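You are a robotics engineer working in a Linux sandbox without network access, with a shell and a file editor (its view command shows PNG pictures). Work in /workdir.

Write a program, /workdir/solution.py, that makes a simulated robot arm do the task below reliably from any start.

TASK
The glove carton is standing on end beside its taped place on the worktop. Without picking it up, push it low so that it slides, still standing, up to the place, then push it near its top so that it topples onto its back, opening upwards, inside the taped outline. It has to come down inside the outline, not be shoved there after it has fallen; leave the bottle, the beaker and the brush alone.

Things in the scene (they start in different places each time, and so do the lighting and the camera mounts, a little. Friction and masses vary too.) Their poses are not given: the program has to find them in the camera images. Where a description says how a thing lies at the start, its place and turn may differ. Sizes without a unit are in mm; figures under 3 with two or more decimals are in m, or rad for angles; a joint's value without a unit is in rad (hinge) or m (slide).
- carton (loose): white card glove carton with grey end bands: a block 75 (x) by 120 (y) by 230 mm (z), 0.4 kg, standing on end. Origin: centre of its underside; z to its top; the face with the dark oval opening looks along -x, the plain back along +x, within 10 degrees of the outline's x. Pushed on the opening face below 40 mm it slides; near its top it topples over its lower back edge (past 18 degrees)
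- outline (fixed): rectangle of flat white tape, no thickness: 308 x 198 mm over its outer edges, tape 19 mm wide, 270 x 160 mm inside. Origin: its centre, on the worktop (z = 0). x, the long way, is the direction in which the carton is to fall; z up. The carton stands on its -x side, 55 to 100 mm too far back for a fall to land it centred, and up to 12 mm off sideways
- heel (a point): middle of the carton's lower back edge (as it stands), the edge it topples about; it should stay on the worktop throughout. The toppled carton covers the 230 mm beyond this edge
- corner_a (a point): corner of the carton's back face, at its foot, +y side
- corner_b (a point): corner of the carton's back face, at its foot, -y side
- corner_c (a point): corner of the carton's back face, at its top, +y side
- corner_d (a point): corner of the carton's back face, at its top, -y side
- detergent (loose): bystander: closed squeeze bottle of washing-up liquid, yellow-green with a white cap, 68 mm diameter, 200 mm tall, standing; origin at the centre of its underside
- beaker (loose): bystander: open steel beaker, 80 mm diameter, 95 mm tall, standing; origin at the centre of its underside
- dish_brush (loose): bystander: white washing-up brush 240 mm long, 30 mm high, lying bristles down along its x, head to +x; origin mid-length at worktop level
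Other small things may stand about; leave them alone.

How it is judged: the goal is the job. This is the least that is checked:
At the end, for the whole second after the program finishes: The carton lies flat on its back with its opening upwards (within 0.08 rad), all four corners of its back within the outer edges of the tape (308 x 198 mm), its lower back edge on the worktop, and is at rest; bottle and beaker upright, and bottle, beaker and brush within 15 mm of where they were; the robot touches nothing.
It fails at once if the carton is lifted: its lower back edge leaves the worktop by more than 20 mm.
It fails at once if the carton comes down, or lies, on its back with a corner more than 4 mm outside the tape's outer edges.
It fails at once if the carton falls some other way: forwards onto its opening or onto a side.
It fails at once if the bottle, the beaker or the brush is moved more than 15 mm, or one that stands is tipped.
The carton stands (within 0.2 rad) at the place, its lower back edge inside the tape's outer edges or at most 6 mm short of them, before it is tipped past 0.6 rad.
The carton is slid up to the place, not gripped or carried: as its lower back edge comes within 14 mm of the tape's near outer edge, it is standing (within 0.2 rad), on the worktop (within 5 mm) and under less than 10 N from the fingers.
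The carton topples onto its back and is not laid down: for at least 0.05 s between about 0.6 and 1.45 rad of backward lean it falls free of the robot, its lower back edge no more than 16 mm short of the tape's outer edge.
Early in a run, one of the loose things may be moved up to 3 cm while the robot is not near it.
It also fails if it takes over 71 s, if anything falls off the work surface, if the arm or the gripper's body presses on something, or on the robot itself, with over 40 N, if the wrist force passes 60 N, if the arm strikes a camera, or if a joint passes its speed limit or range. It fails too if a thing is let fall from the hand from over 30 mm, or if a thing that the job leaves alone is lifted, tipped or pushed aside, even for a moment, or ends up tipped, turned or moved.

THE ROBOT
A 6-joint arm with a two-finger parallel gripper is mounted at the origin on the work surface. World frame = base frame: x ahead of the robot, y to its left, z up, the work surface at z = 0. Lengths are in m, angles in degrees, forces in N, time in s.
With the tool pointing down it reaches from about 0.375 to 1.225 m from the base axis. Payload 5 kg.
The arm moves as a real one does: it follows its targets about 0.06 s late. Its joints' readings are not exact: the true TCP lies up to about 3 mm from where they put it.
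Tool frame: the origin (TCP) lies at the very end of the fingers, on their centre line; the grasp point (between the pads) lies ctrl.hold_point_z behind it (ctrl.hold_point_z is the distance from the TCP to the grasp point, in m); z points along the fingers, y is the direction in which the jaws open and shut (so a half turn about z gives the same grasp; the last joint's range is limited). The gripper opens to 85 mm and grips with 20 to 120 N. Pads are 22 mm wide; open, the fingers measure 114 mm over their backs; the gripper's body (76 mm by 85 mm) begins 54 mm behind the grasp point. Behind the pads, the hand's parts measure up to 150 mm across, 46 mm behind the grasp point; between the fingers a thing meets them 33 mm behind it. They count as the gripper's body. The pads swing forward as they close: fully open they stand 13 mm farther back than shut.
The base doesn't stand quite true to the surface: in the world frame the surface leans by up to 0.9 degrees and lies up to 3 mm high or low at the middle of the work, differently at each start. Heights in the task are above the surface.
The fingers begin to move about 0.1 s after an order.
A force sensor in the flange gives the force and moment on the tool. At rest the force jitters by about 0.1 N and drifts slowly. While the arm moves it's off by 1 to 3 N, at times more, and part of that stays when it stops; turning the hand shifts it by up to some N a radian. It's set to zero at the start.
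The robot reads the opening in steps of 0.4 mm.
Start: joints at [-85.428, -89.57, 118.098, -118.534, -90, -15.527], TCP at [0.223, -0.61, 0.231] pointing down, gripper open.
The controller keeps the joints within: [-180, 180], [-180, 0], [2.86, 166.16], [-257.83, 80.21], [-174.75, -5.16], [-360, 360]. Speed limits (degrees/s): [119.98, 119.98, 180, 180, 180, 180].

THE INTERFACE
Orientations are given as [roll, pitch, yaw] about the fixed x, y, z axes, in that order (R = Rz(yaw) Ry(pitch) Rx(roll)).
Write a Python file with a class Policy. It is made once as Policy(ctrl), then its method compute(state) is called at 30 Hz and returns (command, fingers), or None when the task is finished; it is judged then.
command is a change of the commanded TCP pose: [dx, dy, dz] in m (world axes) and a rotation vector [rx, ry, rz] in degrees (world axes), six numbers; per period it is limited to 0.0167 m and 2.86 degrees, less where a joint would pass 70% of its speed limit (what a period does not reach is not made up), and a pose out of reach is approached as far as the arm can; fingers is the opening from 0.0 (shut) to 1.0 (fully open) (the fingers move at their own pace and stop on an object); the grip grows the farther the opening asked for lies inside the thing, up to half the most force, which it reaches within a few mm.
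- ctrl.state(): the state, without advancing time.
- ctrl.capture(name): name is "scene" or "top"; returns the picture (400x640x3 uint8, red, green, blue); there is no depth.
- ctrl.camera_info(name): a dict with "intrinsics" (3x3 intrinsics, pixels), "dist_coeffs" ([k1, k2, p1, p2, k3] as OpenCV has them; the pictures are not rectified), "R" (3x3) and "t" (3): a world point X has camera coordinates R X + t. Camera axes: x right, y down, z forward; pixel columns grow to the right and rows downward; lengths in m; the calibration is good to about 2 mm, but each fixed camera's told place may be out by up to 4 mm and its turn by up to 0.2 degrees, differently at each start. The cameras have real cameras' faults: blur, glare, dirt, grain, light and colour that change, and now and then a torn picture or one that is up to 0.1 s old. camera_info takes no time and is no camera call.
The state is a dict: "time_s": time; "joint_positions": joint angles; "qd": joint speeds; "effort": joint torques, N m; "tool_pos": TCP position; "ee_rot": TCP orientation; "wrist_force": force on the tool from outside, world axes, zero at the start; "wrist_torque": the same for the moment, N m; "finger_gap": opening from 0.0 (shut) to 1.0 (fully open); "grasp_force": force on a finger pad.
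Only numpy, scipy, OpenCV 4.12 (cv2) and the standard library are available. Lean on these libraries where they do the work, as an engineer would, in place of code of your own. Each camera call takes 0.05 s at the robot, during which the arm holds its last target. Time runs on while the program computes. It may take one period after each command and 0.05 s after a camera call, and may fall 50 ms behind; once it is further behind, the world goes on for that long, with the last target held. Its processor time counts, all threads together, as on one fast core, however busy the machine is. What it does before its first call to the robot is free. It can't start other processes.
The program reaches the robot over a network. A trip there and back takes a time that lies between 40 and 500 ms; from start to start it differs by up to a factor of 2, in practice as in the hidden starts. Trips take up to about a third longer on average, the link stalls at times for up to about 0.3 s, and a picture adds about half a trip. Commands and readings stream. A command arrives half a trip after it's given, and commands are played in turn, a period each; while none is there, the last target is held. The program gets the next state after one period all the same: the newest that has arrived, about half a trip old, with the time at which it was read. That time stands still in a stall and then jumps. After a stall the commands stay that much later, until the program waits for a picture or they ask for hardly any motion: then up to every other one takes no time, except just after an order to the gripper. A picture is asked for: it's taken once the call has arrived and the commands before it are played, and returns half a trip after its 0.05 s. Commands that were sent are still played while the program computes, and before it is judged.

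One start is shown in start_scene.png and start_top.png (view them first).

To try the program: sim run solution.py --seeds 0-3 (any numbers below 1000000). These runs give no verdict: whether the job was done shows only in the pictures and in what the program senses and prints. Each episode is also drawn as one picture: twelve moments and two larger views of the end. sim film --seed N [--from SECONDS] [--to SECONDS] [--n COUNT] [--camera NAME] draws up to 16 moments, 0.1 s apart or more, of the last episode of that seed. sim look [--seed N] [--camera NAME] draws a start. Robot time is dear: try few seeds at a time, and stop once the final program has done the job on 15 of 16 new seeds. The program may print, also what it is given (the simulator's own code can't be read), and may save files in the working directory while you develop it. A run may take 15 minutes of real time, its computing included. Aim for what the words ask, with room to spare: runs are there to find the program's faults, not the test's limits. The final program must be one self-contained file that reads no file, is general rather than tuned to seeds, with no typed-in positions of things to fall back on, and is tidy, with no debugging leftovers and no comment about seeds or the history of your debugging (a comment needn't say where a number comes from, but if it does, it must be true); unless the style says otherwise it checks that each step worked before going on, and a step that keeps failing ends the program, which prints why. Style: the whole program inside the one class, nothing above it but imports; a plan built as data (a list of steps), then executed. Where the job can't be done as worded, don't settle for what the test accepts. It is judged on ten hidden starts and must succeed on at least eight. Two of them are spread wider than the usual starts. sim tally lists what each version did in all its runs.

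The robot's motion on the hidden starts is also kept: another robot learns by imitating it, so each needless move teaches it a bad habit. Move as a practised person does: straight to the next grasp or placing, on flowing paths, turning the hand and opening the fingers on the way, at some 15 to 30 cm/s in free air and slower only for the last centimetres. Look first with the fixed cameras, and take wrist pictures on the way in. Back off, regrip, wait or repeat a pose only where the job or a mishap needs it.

View /workdir/start_scene.png

View /workdir/start_top.png

```bash
cd /workdir; ls -la; sim --help; sim run --help; sim look --help; sim film --help; nproc; python3 -V
```

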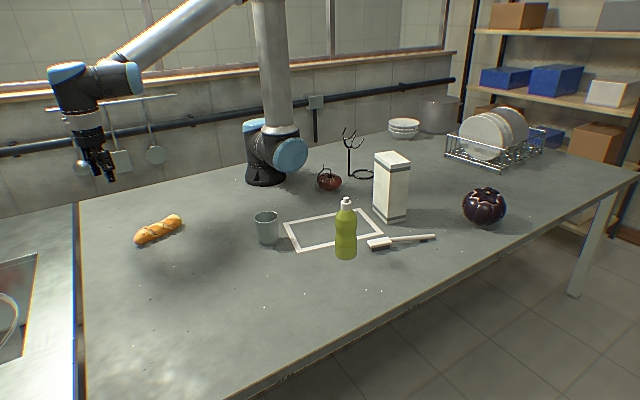

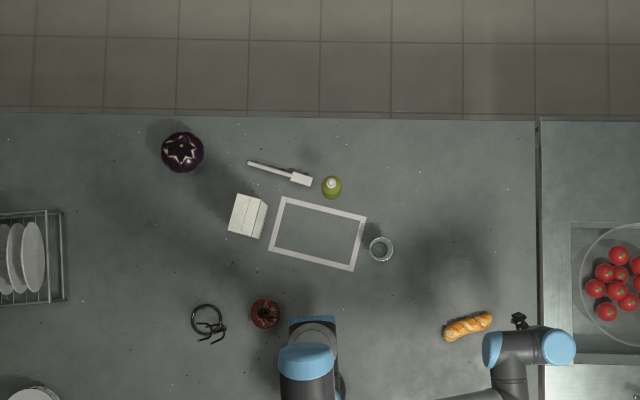

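```text
total 596
drwxr-xr-x  3 agent agent   4096 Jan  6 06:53 .
drwxr-xr-x 23 root  root    4096 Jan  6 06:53 ..
drwxr-xr-x  2 agent agent   4096 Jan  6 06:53 pics
-rw-r--r--  1 agent agent 351583 Jan  1  1970 start_scene.png
-rw-r--r--  1 agent agent 243597 Jan  1  1970 start_top.png
usage: sim [-h] {run,look,film,tally} ...

positional arguments:
  {run,look,film,tally}

options:
  -h, --help            show this help message and exit
usage: sim run [-h] [--seeds SEEDS] [--film] program

positional arguments:
  program

options:
  -h, --help     show this help message and exit
  --seeds SEEDS
  --film
usage: sim look [-h] [--seed SEED] [--camera CAMERA]

options:
  -h, --help       show this help message and exit
  --seed SEED
  --camera CAMERA
usage: sim film [-h] [--seed SEED] [--from START] [--to STOP] [--n N]
                [--camera CAMERA]

options:
  -h, --help       show this help message and exit
  --seed SEED
  --from START
  --to STOP
  --n N
  --camera CAMERA
4
Python 3.13.15
```

```bash
cd /workdir; sim look --seed 1; sim look --seed 2 --camera top; ls pics; sim tally; python3 -c "import cv2, scipy, numpy; print(cv2.__version__, scipy.__version__, numpy.__version__)"; python3 -c "import matplotlib"
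```

```text
picture: /workdir/pics/look_1.png
picture: /workdir/pics/look_2.png
look_1.png
look_2.png
no runs yet
4.12.0 1.16.1 2.3.5
Traceback (most recent call last):
  File "<string>", line 1, in <module>
    import matplotlib
ModuleNotFoundError: No module named 'matplotlib'
```

```bash
cd /workdir; mkdir -p data; cat > grab.py <<'E'
import numpy as np, cv2, pickle, time, os
class Policy:
    def __init__(s, ctrl):
        s.c=ctrl
    def compute(s, st):
        c=s.c
        d={'info':{n:c.camera_info(n) for n in('top','scene')},'img':{'top':[],'scene':[]},'st':st}
        for i in range(3):
            for n in('top','scene'):
                d['img'][n].append(c.capture(n)); print(n,c.state()['time_s'],end='; ')
        k=len([f for f in os.listdir('/workdir/data') if f.startswith('g')])
        pickle.dump(d,open('/workdir/data/g%02d.pkl'%k,'wb'))
        if k==0: print(d['info'],st,c.hold_point_z,[a for a in dir(c) if a[0]!='_'])
        return None
E
time sim run grab.py --seeds 0-3; ls data pics
```

View /workdir/pics/look_1.png

```text
seed 0: ran (2.59 s)
  peaks (forces smoothed over 0.04 s; joint_speed as a share of its limit): {'wrist_N': 0.03, 'joint_speed': 0.0}
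  printed:
    top 0.1667; scene 0.3833; top 0.6; scene 0.8167; top 1.025; scene 1.2417; 
seed 1: ran (2.28 s)
  peaks (forces smoothed over 0.04 s; joint_speed as a share of its limit): {'wrist_N': 0.03, 'joint_speed': 0.0}
  printed:
    top 0.1333; scene 0.2917; top 0.4583; scene 0.625; top 0.7917; scene 0.95; {'top': {'intrinsics': array([[600.9,   0. , 331.6],
           [  0. , 600.9, 211.7],
           [  0. ,   0. ,   1. ]]), 'dist_coeffs': array([0.0297, 0.    , 0.    , 0.    , 0.    ]), 'R': array([[ 0.01439721, -0.99977201,  0.01576858],
           [-0.99596621, -0.01573569, -0.0883385 ],
           [ 0.08856649, -0.01443315, -0.99596569]]), 't': array([-0.08041142,  0.61690685,  2.02365191])}, 'scene': {'intrinsics': array([[359.5       ,   0.        , 327.53888889],
           [  0.        , 359.11111111, 200.        ],
           [  0.        ,   0.        ,   1.        ]]), 'dist_coeffs': array([-5.457e-02,  6.415e-02,  2.800e-04, -1.000e-05, -2.073e-02]), 'R': array([[ 0.52727699,  0.84932117, -0.02515021],
           [ 0.39793776, -0.27298437, -0.87585676],
           [-0.7507493 ,  0.4518109 , -0.48191534]]), 't': array([-0.26451706, -0.14742019,  1.67366311])}} {'time_s': 0.0, 'joint_positions': array([ -85.42798406,  -89.57042235,  118.09808016, -118.53359508,
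            -90.0002624 ,  -15.52709269]), 'qd': array([-0.031428  ,  0.02632815, -0.15081915, -0.01440092,  0.12882382,
            0.12959503]), 'effort': array([ 5.49011429e-01, -4.22134792e+01, -4.15528455e+01, -4.12678749e+00,
            2.03503405e-02,  1.27147313e-02]), 'tool_pos': array([ 0.22336859, -0.61043627,  0.23134536]), 'ee_rot': array([ 1.79998158e+02, -5.65034050e-03, -6.99008913e+01]), 'wrist_force': array([0., 0., 0.]), 'wrist_torque': array([0.01119756, 0.00746461, 0.00421936]), 'grasp_force': 0.0, 'finger_gap': 1.0001990632318503} 0.0187 ['Unreachable', 'camera_info', 'capture', 'hold_point_z', 'state']
seed 2: ran (2.26 s)
  peaks (forces smoothed over 0.04 s; joint_speed as a share of its limit): {'wrist_N': 0.03, 'joint_speed': 0.0}
  printed:
    top 0.125; scene 0.2833; top 0.4417; scene 0.5917; top 0.7667; scene 0.925; 
seed 3: ran (2.57 s)
  peaks (forces smoothed over 0.04 s; joint_speed as a share of its limit): {'wrist_N': 0.04, 'joint_speed': 0.0}
  printed:
    top 0.1583; scene 0.375; top 0.575; scene 0.7917; top 1.0; scene 1.2083; 
4 run
data:
g00.pkl
g01.pkl
g02.pkl
g03.pkl

pics:
look_1.png
look_2.png

real	0m19.752s
user	0m0.048s
sys	0m0.004s
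```

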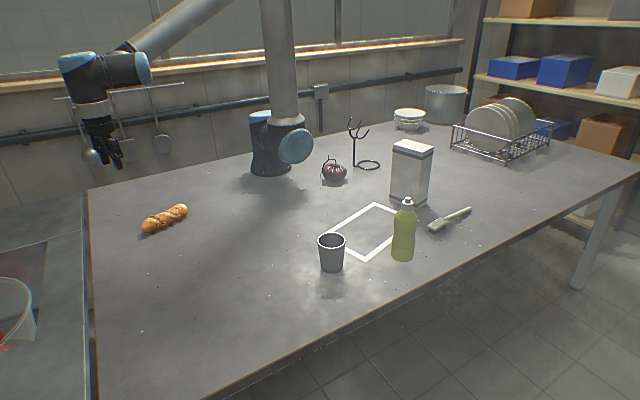

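```bash
cd /workdir; cat > grab.py <<'E'
import numpy as np, cv2, pickle, time, os, zlib
class Policy:
    def __init__(s, ctrl):
        s.c=ctrl
    def compute(s, st):
        c=s.c
        d={'info':{n:c.camera_info(n) for n in('top','scene')},'img':{'top':[],'scene':[]},'st':st}
        for i in range(2):
            for n in('top','scene'):
                d['img'][n].append(c.capture(n))
        k='%08x'%zlib.crc32(d['info']['top']['t'].tobytes())
        pickle.dump(d,open('/workdir/data/h%s.pkl'%k,'wb')); print(k)
        return None
E
sim run grab.py --seeds 4-15 | grep -v peaks | tr -d '\n' | sed 's/seed/\nseed/g' | tee map.txt
cat > mont.py <<'E'
import pickle,glob,cv2,numpy as np
fs=sorted(glob.glob('data/*.pkl'))
for n,sl in (('top',(slice(80,400),slice(130,530))),('scene',(slice(60,380),slice(180,580)))):
    ims=[]
    for f in fs:
        d=pickle.load(open(f,'rb')); im=d['img'][n][0][sl][:,:,::-1].copy(); cv2.putText(im,f[5:-4],(3,14),0,.5,(0,255,255)); ims.append(im)
    while len(ims)%4: ims.append(ims[0]*0)
    cv2.imwrite(f'pics/m_{n}.png',np.vstack([np.hstack(ims[i:i+4]) for i in range(0,len(ims),4)]))
for f in fs:
    d=pickle.load(open(f,'rb'))
    print(f,[ (np.round(-i['R'].T@i['t'],3),i['intrinsics'][0,0]) for i in d['info'].values()])
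E
python3 mont.py
```

View /workdir/pics/m_top.png

View /workdir/pics/m_scene.png

```text

seed 4: ran (2.06 s)  printed:    16aade32
seed 5: ran (2.28 s)  printed:    23bdef76
seed 6: ran (2.18 s)  printed:    5abbfb11
seed 7: ran (2.13 s)  printed:    bc00f71f
seed 8: ran (2.09 s)  printed:    556129e2
seed 9: ran (2.01 s)  printed:    2b61f7e2
seed 10: ran (2.12 s)  printed:    0df370a3
seed 11: ran (2.23 s)  printed:    6c575932
seed 12: ran (2.07 s)  printed:    7e3d1c9a
seed 13: ran (2.27 s)  printed:    e852daea
seed 14: ran (2.05 s)  printed:    24b6e2ff
seed 15: ran (2.13 s)  printed:    ae74117d12 rundata/g00.pkl [(array([ 0.436, -0.041,  2.071]), np.float64(600.9)), (array([ 1.455, -0.572,  0.671]), np.float64(359.50000000000006))]
data/g01.pkl [(array([ 0.401, -0.092,  2.067]), np.float64(600.9)), (array([ 1.434, -0.575,  0.671]), np.float64(359.50000000000006))]
data/g02.pkl [(array([ 0.405, -0.085,  2.095]), np.float64(600.9)), (array([ 1.443, -0.571,  0.683]), np.float64(359.50000000000006))]
data/g03.pkl [(array([ 0.409, -0.081,  2.088]), np.float64(600.9)), (array([ 1.463, -0.598,  0.677]), np.float64(359.50000000000006))]
data/h0df370a3.pkl [(array([ 0.427, -0.081,  2.093]), np.float64(600.9)), (array([ 1.48 , -0.585,  0.646]), np.float64(359.50000000000006))]
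data/h16aade32.pkl [(array([ 0.444, -0.065,  2.098]), np.float64(600.9)), (array([ 1.484, -0.576,  0.666]), np.float64(359.50000000000006))]
data/h23bdef76.pkl [(array([ 0.414, -0.09 ,  2.1  ]), np.float64(600.9)), (array([ 1.474, -0.583,  0.668]), np.float64(359.50000000000006))]
data/h24b6e2ff.pkl [(array([ 0.425, -0.038,  2.076]), np.float64(600.9)), (array([ 1.433, -0.552,  0.701]), np.float64(359.50000000000006))]
data/h2b61f7e2.pkl [(array([ 0.444, -0.058,  2.086]), np.float64(600.9)), (array([ 1.442, -0.57 ,  0.677]), np.float64(359.50000000000006))]
data/h556129e2.pkl [(array([ 0.421, -0.046,  2.102]), np.float64(600.9)), (array([ 1.465, -0.554,  0.669]), np.float64(359.50000000000006))]
data/h5abbfb11.pkl [(array([ 0.428, -0.064,  2.071]), np.float64(600.9)), (array([ 1.472, -0.568,  0.676]), np.float64(359.50000000000006))]
data/h6c575932.pkl [(array([ 0.412, -0.053,  2.101]), np.float64(600.9)), (array([ 1.441, -0.574,  0.694]), np.float64(359.50000000000006))]
data/h7e3d1c9a.pkl [(array([ 0.399, -0.036,  2.073]), np.float64(600.9)), (array([ 1.467, -0.558,  0.674]), np.float64(359.50000000000006))]
data/hae74117d.pkl [(array([ 0.433, -0.099,  2.092]), np.float64(600.9)), (array([ 1.443, -0.59 ,  0.645]), np.float64(359.50000000000006))]
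data/hbc00f71f.pkl [(array([ 0.383, -0.088,  2.076]), np.float64(600.9)), (array([ 1.432, -0.594,  0.657]), np.float64(359.50000000000006))]
data/he852daea.pkl [(array([ 0.452, -0.062,  2.098]), np.float64(600.9)), (array([ 1.442, -0.564,  0.648]), np.float64(359.50000000000006))]
```

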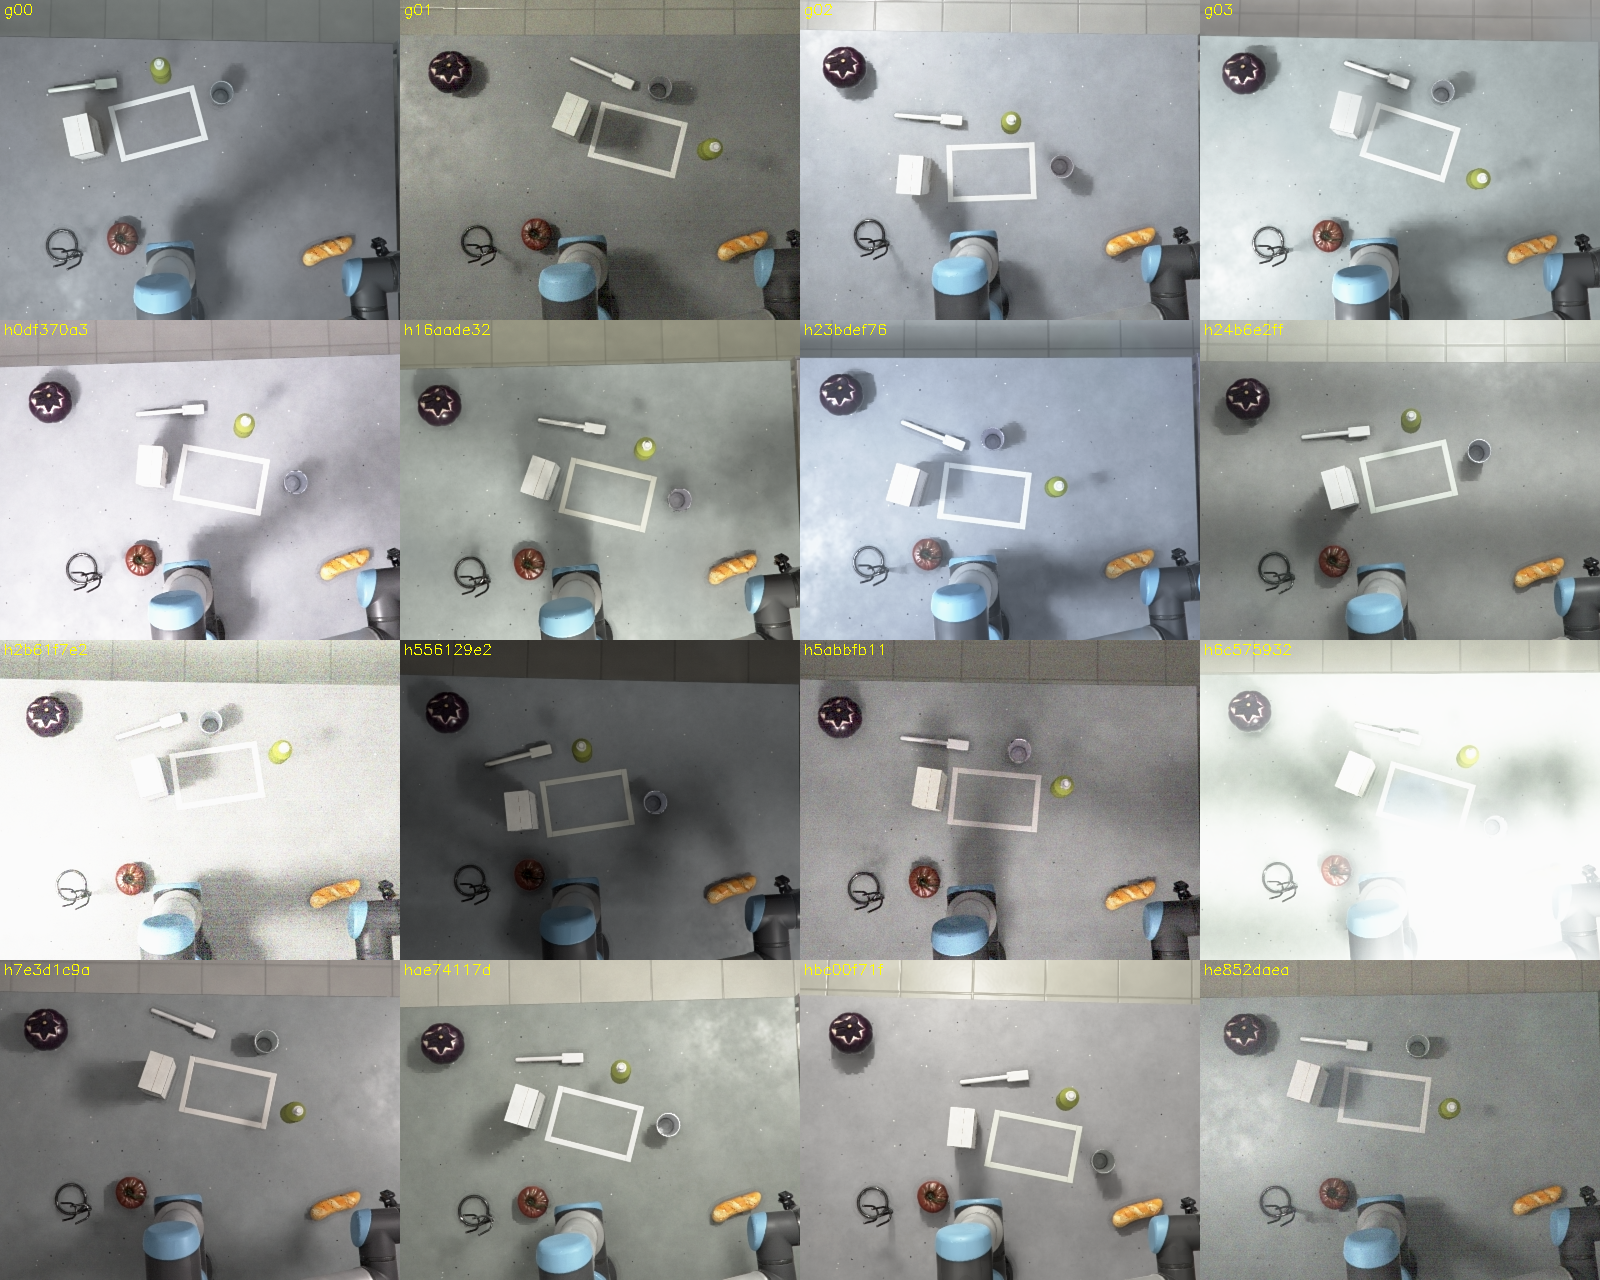

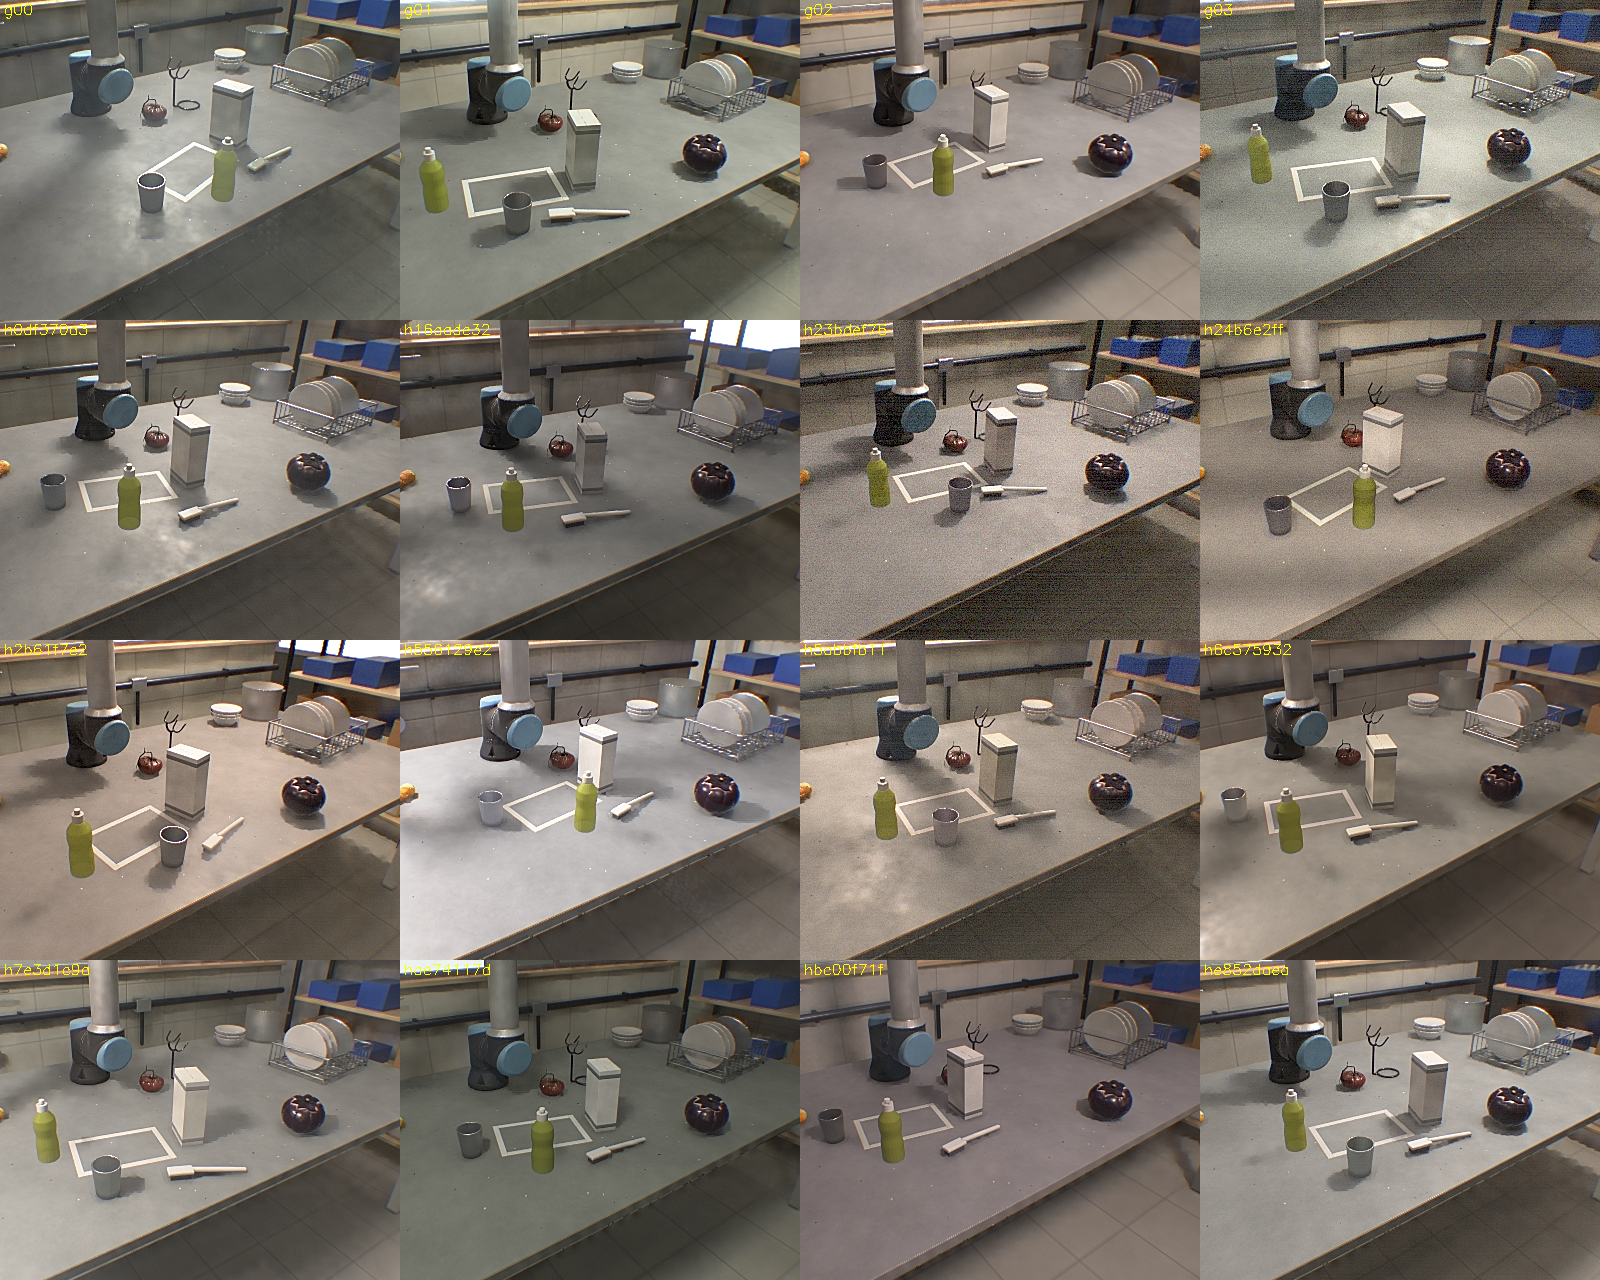

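```bash
cd /workdir; cat > zoom.py <<'E'
import pickle,cv2,numpy as np
rows=[]
for f,a,b in (('g02',(245,255),(390,175)),('h6c575932',(285,215),(360,190)),('h2b61f7e2',(280,220),(367,200)),('h16aade32',(270,235),(372,195))):
    d=pickle.load(open(f'data/{f}.pkl','rb'))
    if f=='g02': b=(372,175)
    t=d['img']['top'][0][a[1]-50:a[1]+50,a[0]-40:a[0]+140]; s=d['img']['scene'][0][b[1]-50:b[1]+50,b[0]-110:b[0]+50]
    rows.append(cv2.resize(np.hstack([t,s])[:,:,::-1],None,fx=4,fy=4,interpolation=cv2.INTER_CUBIC))
cv2.imwrite('pics/z.png',np.vstack(rows))
E
python3 zoom.py
```

View /workdir/pics/z.png

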